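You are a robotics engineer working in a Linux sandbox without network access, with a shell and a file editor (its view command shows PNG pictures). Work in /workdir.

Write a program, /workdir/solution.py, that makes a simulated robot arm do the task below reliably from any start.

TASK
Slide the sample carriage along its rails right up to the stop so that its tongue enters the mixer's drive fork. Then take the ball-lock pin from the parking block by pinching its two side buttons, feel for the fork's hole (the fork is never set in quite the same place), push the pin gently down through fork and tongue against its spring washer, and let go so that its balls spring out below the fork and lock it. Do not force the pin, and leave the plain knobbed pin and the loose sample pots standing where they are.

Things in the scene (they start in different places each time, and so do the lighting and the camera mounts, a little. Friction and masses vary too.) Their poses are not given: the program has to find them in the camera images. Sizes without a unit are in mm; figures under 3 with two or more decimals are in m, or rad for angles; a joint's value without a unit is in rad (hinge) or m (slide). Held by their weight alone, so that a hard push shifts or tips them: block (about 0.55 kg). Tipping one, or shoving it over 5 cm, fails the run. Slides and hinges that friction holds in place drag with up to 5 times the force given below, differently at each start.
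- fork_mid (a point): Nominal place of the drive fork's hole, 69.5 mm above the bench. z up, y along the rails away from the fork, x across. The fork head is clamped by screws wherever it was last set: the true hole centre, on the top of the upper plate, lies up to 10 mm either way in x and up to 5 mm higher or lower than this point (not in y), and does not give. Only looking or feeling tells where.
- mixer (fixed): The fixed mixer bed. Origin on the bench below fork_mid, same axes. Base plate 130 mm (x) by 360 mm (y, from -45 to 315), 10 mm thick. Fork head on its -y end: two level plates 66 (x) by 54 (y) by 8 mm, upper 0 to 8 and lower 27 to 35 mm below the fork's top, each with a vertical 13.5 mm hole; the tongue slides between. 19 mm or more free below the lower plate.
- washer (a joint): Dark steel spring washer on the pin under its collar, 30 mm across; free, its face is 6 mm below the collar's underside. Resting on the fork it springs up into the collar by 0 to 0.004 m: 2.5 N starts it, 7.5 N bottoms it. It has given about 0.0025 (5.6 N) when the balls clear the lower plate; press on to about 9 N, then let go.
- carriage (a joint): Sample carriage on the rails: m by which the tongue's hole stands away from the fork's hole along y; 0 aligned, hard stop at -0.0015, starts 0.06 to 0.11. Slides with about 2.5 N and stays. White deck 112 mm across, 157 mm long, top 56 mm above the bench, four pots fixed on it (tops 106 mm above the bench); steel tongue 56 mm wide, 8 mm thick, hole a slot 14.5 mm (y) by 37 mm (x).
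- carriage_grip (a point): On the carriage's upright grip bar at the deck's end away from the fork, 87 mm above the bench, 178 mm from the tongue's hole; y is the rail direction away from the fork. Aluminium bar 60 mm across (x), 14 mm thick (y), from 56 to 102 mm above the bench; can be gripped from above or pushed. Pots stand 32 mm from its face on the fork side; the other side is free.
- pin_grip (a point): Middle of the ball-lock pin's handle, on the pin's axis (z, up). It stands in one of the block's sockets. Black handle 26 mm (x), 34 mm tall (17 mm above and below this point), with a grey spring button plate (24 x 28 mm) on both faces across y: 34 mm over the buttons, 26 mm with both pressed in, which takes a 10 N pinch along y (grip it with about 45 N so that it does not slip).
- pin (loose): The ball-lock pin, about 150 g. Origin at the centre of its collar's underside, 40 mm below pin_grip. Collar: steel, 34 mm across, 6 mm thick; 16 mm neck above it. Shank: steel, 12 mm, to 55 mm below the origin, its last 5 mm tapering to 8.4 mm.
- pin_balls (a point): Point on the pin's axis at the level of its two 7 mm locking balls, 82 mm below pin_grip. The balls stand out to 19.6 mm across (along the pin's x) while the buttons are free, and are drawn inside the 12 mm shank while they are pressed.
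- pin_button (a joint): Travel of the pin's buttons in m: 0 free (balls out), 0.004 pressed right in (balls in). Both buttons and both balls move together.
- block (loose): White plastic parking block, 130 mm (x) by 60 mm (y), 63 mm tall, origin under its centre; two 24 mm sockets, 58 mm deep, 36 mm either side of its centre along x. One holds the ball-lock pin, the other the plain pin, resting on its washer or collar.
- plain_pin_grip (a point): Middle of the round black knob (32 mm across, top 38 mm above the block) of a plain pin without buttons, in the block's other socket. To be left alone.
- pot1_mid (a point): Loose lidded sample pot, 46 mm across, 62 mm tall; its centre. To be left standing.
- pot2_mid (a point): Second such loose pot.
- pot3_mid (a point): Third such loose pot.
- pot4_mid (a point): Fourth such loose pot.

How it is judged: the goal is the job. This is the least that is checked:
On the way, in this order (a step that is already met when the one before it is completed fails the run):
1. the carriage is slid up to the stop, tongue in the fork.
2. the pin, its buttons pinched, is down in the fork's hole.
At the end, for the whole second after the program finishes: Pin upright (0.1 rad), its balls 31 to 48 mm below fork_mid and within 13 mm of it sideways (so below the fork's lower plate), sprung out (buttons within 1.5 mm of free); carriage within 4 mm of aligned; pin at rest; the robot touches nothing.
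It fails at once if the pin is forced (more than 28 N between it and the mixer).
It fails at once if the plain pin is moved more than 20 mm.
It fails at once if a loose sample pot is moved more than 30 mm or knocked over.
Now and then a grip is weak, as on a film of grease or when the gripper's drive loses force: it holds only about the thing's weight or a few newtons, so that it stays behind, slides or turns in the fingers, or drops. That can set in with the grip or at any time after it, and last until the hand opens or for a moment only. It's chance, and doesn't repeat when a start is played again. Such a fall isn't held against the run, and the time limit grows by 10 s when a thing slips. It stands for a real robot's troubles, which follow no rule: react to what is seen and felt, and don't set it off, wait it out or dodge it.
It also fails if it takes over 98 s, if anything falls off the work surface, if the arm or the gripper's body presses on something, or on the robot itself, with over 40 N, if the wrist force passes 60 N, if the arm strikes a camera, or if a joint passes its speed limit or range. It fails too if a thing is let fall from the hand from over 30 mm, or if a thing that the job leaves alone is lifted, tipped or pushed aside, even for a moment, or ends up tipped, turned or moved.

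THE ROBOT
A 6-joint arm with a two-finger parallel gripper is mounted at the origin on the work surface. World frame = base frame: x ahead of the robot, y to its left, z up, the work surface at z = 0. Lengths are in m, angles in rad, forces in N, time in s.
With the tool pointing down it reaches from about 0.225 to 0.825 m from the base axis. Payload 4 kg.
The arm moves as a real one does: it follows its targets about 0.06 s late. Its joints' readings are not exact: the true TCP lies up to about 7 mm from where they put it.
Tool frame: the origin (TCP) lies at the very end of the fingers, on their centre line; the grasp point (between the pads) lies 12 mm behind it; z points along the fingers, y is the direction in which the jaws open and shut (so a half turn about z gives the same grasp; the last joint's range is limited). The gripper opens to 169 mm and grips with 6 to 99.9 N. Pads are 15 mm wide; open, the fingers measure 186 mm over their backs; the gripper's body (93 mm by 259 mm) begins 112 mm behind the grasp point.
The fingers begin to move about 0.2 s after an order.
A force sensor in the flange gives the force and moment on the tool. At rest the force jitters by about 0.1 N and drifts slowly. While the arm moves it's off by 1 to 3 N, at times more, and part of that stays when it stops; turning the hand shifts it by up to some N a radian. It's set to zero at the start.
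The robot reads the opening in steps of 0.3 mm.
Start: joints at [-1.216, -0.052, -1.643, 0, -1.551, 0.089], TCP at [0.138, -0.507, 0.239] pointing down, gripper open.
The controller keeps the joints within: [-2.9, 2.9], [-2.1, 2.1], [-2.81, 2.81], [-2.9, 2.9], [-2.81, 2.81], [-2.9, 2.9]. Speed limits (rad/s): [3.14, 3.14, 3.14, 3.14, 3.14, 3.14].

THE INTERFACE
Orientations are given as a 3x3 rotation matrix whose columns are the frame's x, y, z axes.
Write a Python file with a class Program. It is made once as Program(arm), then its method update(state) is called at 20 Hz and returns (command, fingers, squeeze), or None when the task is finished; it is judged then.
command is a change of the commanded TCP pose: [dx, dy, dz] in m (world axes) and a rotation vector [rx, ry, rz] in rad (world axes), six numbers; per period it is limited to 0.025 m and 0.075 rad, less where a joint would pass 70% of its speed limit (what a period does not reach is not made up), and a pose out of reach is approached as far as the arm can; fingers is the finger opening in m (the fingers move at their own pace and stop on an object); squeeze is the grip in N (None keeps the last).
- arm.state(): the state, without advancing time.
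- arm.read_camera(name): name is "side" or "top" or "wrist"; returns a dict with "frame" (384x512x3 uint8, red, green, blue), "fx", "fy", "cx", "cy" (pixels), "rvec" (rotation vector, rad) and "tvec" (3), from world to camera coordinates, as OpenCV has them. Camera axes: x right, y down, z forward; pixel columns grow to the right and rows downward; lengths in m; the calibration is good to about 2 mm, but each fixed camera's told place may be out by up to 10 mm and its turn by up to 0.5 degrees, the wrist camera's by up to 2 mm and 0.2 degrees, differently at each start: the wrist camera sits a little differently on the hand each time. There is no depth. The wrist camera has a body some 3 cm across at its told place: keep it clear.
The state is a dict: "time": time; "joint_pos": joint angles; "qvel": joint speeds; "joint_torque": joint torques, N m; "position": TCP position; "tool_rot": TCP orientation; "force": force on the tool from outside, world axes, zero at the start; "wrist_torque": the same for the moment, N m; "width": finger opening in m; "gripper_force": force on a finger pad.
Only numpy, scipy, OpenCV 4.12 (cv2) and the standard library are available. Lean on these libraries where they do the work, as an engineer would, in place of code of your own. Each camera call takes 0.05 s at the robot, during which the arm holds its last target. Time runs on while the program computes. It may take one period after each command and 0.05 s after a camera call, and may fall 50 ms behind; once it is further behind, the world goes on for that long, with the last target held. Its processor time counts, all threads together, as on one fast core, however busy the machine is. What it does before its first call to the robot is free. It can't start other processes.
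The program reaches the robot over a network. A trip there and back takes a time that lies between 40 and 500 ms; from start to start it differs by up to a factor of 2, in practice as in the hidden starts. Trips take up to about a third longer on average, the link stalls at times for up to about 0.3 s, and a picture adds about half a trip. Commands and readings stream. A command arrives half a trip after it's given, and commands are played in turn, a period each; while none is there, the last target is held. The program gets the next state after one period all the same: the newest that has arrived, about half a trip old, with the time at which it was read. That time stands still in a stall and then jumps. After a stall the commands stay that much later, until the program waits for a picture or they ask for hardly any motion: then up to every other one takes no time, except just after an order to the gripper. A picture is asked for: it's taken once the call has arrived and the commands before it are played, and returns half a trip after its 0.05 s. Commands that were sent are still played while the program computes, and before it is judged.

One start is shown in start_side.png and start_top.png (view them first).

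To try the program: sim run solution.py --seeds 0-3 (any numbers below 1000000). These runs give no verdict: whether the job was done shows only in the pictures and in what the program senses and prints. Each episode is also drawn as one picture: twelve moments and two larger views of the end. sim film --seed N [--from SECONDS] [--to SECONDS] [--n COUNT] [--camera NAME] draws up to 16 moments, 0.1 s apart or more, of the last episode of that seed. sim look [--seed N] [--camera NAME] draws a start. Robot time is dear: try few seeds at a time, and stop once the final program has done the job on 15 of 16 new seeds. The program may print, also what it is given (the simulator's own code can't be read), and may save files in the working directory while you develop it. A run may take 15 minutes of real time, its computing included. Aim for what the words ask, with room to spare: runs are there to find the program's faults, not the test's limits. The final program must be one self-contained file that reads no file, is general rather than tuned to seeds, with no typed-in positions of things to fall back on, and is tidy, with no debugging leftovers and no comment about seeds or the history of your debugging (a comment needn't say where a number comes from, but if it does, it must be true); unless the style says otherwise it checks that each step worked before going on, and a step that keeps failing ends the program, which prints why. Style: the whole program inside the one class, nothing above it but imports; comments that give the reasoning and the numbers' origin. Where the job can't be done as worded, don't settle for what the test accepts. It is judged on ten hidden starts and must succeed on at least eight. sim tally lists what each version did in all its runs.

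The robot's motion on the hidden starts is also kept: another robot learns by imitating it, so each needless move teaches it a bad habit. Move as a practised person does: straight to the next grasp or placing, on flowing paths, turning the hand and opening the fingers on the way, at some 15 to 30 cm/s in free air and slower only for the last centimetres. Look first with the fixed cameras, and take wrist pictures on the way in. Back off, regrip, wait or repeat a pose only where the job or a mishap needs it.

View /workdir/start_side.png

View /workdir/start_top.png

```bash
cd /workdir; ls -la; sim --help; sim run --help; sim look --help; sim film --help; nproc; python3 -c "import cv2,scipy,numpy;print(cv2.__version__,scipy.__version__,numpy.__version__)"
```

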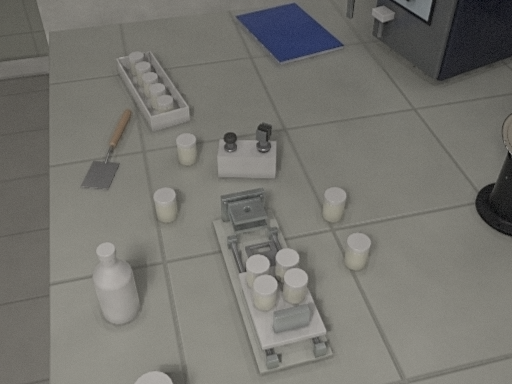

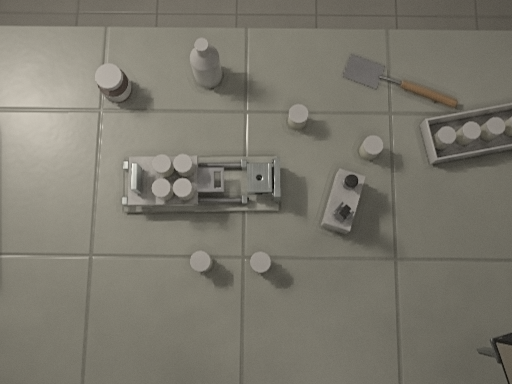

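```text
total 468
drwxr-xr-x  3 agent agent   4096 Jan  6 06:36 .
drwxr-xr-x 23 root  root    4096 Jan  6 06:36 ..
drwxr-xr-x  2 agent agent   4096 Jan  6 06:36 pics
-rw-r--r--  1 agent agent 245617 Jan  1  1970 start_side.png
-rw-r--r--  1 agent agent 220719 Jan  1  1970 start_top.png
usage: sim [-h] {run,look,film,tally} ...

positional arguments:
  {run,look,film,tally}

options:
  -h, --help            show this help message and exit
usage: sim run [-h] [--seeds SEEDS] [--film] program

positional arguments:
  program

options:
  -h, --help     show this help message and exit
  --seeds SEEDS
  --film
usage: sim look [-h] [--seed SEED] [--camera CAMERA]

options:
  -h, --help       show this help message and exit
  --seed SEED
  --camera CAMERA
usage: sim film [-h] [--seed SEED] [--from START] [--to STOP] [--n N]
                [--camera CAMERA]

options:
  -h, --help       show this help message and exit
  --seed SEED
  --from START
  --to STOP
  --n N
  --camera CAMERA
4
4.12.0 1.16.1 2.3.5
```

```bash
cd /workdir; for s in 1 2 3; do for c in top side wrist; do sim look --seed $s --camera $c; done; done; ls pics; sim tally
```

```text
picture: /workdir/pics/look_1.png
picture: /workdir/pics/look_2.png
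picture: /workdir/pics/look_3.png
picture: /workdir/pics/look_4.png
picture: /workdir/pics/look_5.png
picture: /workdir/pics/look_6.png
picture: /workdir/pics/look_7.png
picture: /workdir/pics/look_8.png
picture: /workdir/pics/look_9.png
look_1.png
look_2.png
look_3.png
look_4.png
look_5.png
look_6.png
look_7.png
look_8.png
look_9.png
no runs yet
```

```bash
cd /workdir; python3 -c "
import cv2,numpy as np
I=[cv2.imread(f'pics/look_{i}.png') for i in range(1,10)]
print([i.shape for i in I])
cv2.imwrite('m.png',np.vstack([np.hstack(I[k*3:k*3+3]) for k in range(3)]))
a=cv2.imread('start_top.png')[130:290,110:390];b=cv2.imread('start_side.png')[110:384,180:380]
cv2.imwrite('a.png',cv2.resize(a,None,fx=5,fy=5,interpolation=cv2.INTER_CUBIC))
cv2.imwrite('b.png',cv2.resize(b,None,fx=4,fy=4,interpolation=cv2.INTER_CUBIC))
"
```

View /workdir/m.png

View /workdir/a.png

View /workdir/b.png

```text
[(384, 512, 3), (384, 512, 3), (384, 512, 3), (384, 512, 3), (384, 512, 3), (384, 512, 3), (384, 512, 3), (384, 512, 3), (384, 512, 3)]
```

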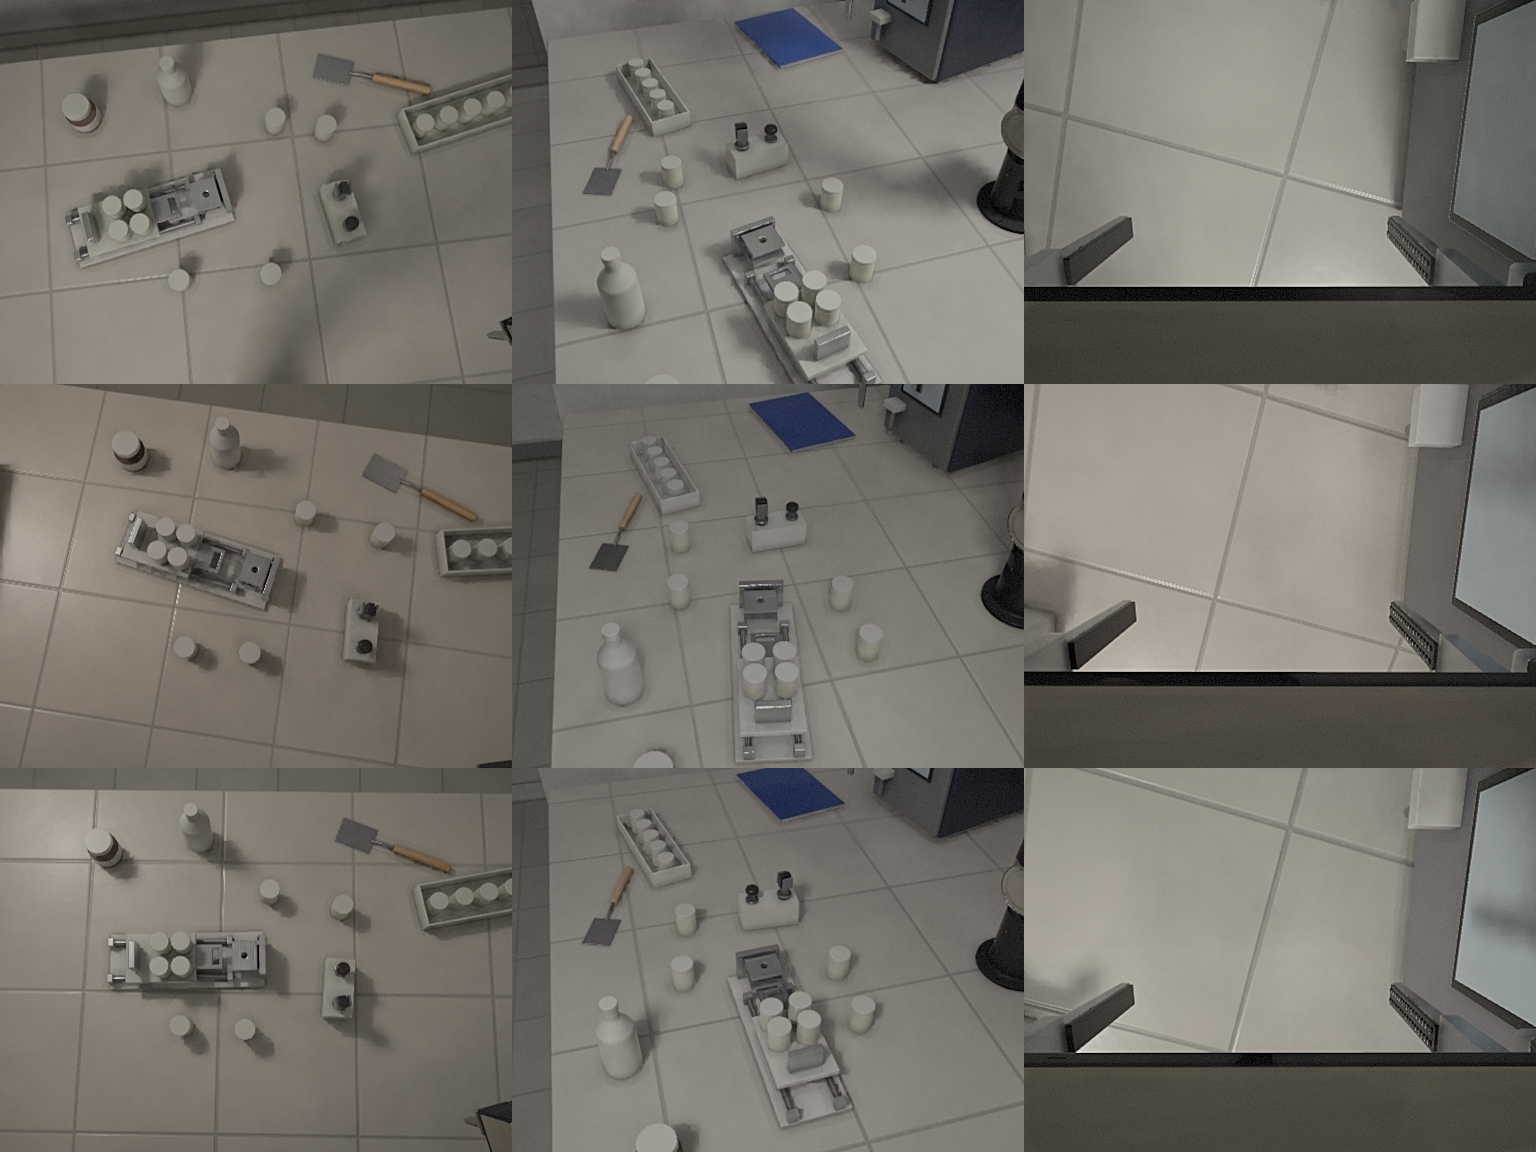

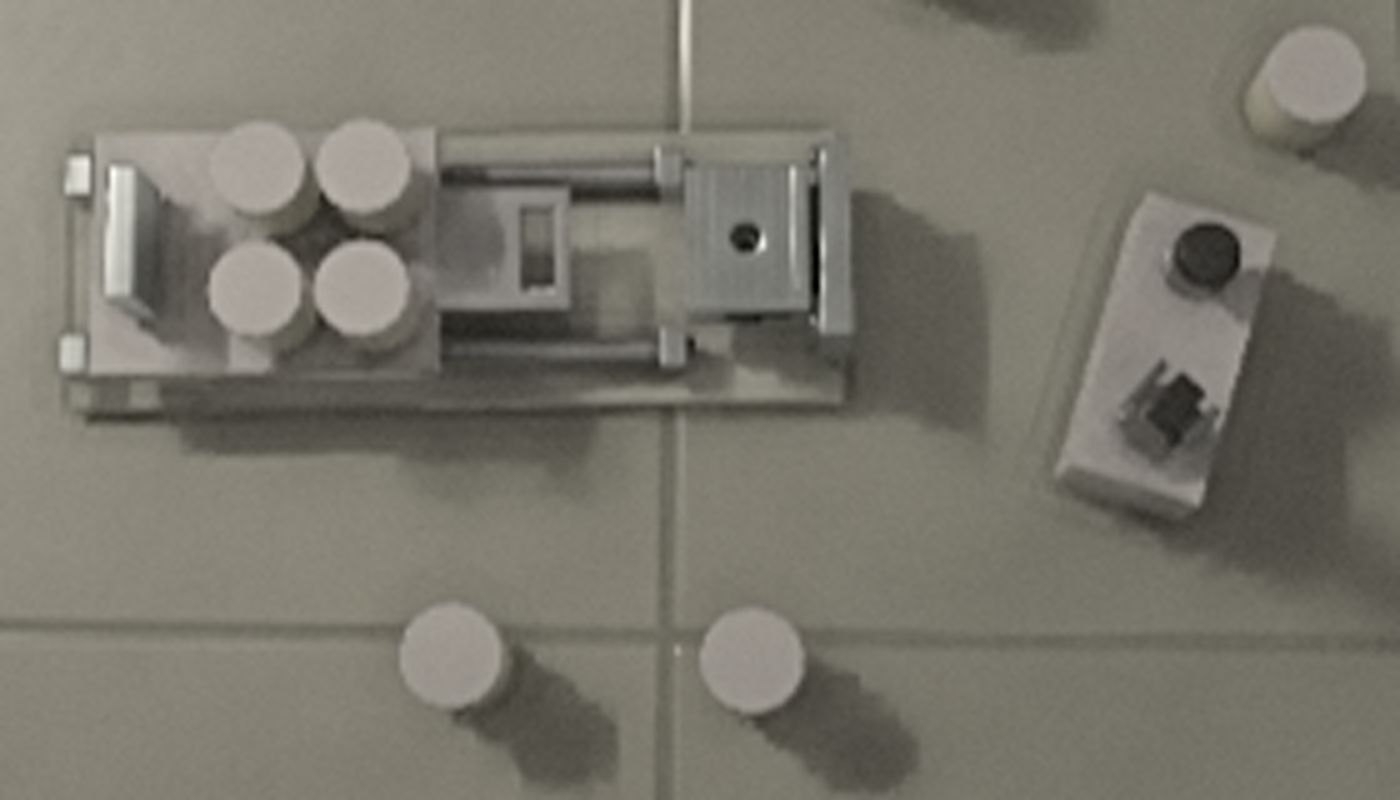

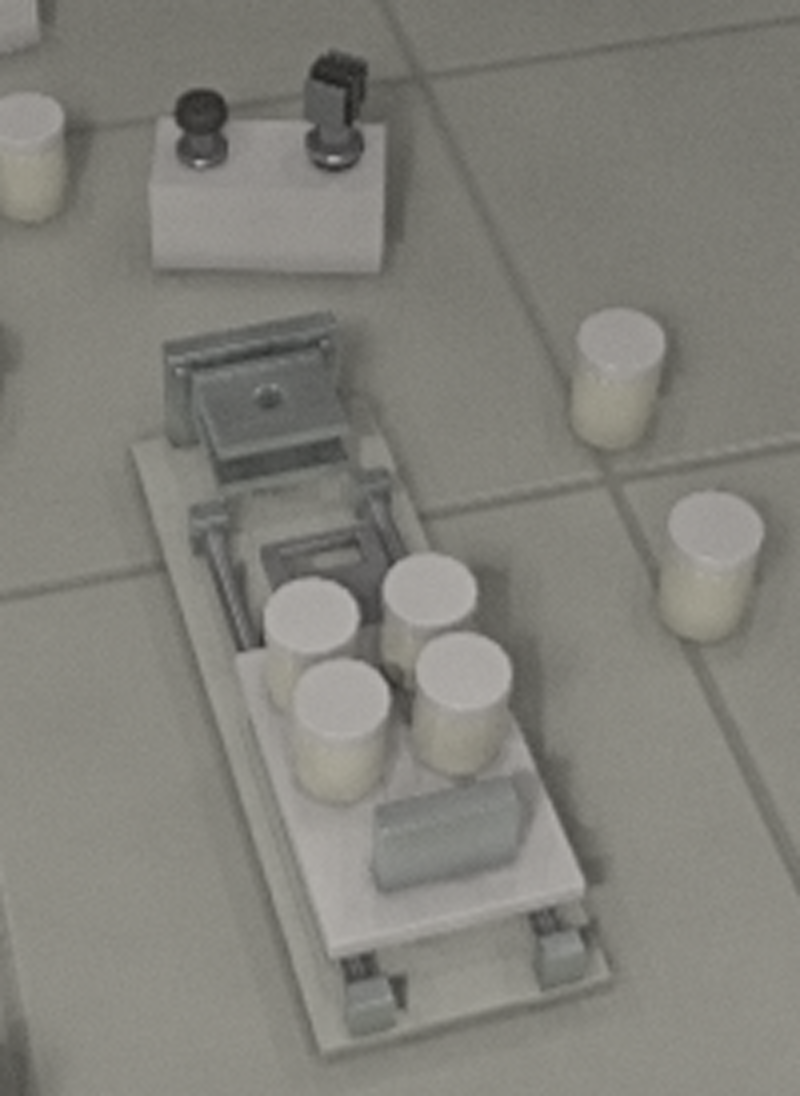

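```bash
cd /workdir; mkdir -p data; cat > probe0.py <<'E'
import numpy as np, pickle, time, os, cv2
class Program:
    def __init__(s, arm):
        s.arm=arm
    def update(s, st):
        d={'st':st}
        for n in ('top','side','wrist'):
            d[n]=s.arm.read_camera(n)
            print(n, s.arm.state()['time'])
        k=len([f for f in os.listdir('data') if f.startswith('s0_')])
        pickle.dump(d,open(f'data/s0_{k:02d}_{os.getpid()}.pkl','wb'))
        np.set_printoptions(precision=4,suppress=True)
        for n in ('top','side','wrist'):
            c=d[n];R=cv2.Rodrigues(np.array(c['rvec'],float))[0];C=-R.T@np.ravel(c['tvec'])
            print(n,c['fx'],c['fy'],c['cx'],c['cy'],C,R[2])
        T=np.array(st['tool_rot']);print(T.T@(C-st['position']),'\n',T.T@R.T)
        print(st)
        return None
E
time sim run probe0.py --seeds 0-1; ls data pics
```

```text
seed 0: ran (1.87 s)
  peaks (forces smoothed over 0.04 s; joint_speed as a share of its limit): {'wrist_N': 0.02, 'joint_speed': 0.0}
  printed:
    top 0.15
    side 0.3417
    wrist 0.5333
    top 533.3872049991161 533.3872049991161 255.62169248659546 190.0607539465129 [ 0.3243 -0.0921  1.2241] [ 0.1998  0.001  -0.9798]
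    side 582.7635602688985 582.7635602688985 251.68501430176843 192.84675687432474 [0.7512 0.7201 0.8872] [-0.1685 -0.7018 -0.6922]
    wrist 350.49841423792736 350.49841423792736 259.21248014197425 190.055479000225 [ 0.1437 -0.5802  0.4608] [-0.0521  0.2068 -0.977 ]
    [ 0.0718  0.0141 -0.2239] 
     [[-0.001  -0.9773 -0.2121]
     [ 1.     -0.0009 -0.0006]
     [ 0.0004 -0.2121  0.9773]]
    {'time': 0.0, 'joint_pos': array([-1.2166, -0.05  , -1.6432,  0.0035, -1.5492,  0.0887]), 'qvel': array([ 0.0009, -0.0005, -0.0015, -0.0006, -0.0014,  0.0004]), 'joint_torque': array([  0.0122, -20.5603,  26.6287,  -1.3521,  -0.0501,   0.0996]), 'position': array([ 0.1392, -0.5067,  0.237 ]), 'tool_rot': array([[ 0.2623, -0.965 ,  0.003 ],
           [-0.965 , -0.2623,  0.002 ],
           [-0.0011, -0.0035, -1.    ]]), 'force': array([0., 0., 0.]), 'wrist_torque': array([-0.0001, -0.0008,  0.0005]), 'gripper_force': 0.0, 'width': 0.169008}
seed 1: ran (1.81 s)
  peaks (forces smoothed over 0.04 s; joint_speed as a share of its limit): {'wrist_N': 0.02, 'joint_speed': 0.0}
  printed:
    top 0.125
    side 0.3083
    wrist 0.4667
    top 533.3872049991161 533.3872049991161 255.62169248659546 190.0607539465129 [ 0.3187 -0.0699  1.2028] [ 0.2062 -0.0212 -0.9783]
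    side 582.7635602688985 582.7635602688985 251.68501430176843 192.84675687432474 [0.7678 0.7172 0.8835] [-0.1993 -0.7034 -0.6823]
    wrist 350.49841423792736 350.49841423792736 259.21248014197425 190.055479000225 [ 0.1437 -0.5802  0.4608] [-0.0521  0.2068 -0.977 ]
    [ 0.0718  0.0142 -0.2239] 
     [[-0.001  -0.9773 -0.212 ]
     [ 1.     -0.0008 -0.0006]
     [ 0.0004 -0.212   0.9773]]
    {'time': 0.0, 'joint_pos': array([-1.2166, -0.05  , -1.6433,  0.0035, -1.5492,  0.0887]), 'qvel': array([-0.0005,  0.0004, -0.0012,  0.0001,  0.0025,  0.0021]), 'joint_torque': array([  0.0154, -20.58  ,  26.6362,  -1.3499,  -0.0335,   0.1076]), 'position': array([ 0.1392, -0.5067,  0.237 ]), 'tool_rot': array([[ 0.2623, -0.965 ,  0.003 ],
           [-0.965 , -0.2622,  0.002 ],
           [-0.0012, -0.0034, -1.    ]]), 'force': array([0., 0., 0.]), 'wrist_torque': array([0.0097, 0.0065, 0.0037]), 'gripper_force': 0.0, 'width': 0.169008}
2 run
data:
s0_00_1311.pkl
s0_01_1310.pkl

pics:
look_1.png
look_2.png
look_3.png
look_4.png
look_5.png
look_6.png
look_7.png
look_8.png
look_9.png

real	0m2.834s
user	0m0.012s
sys	0m0.012s
```

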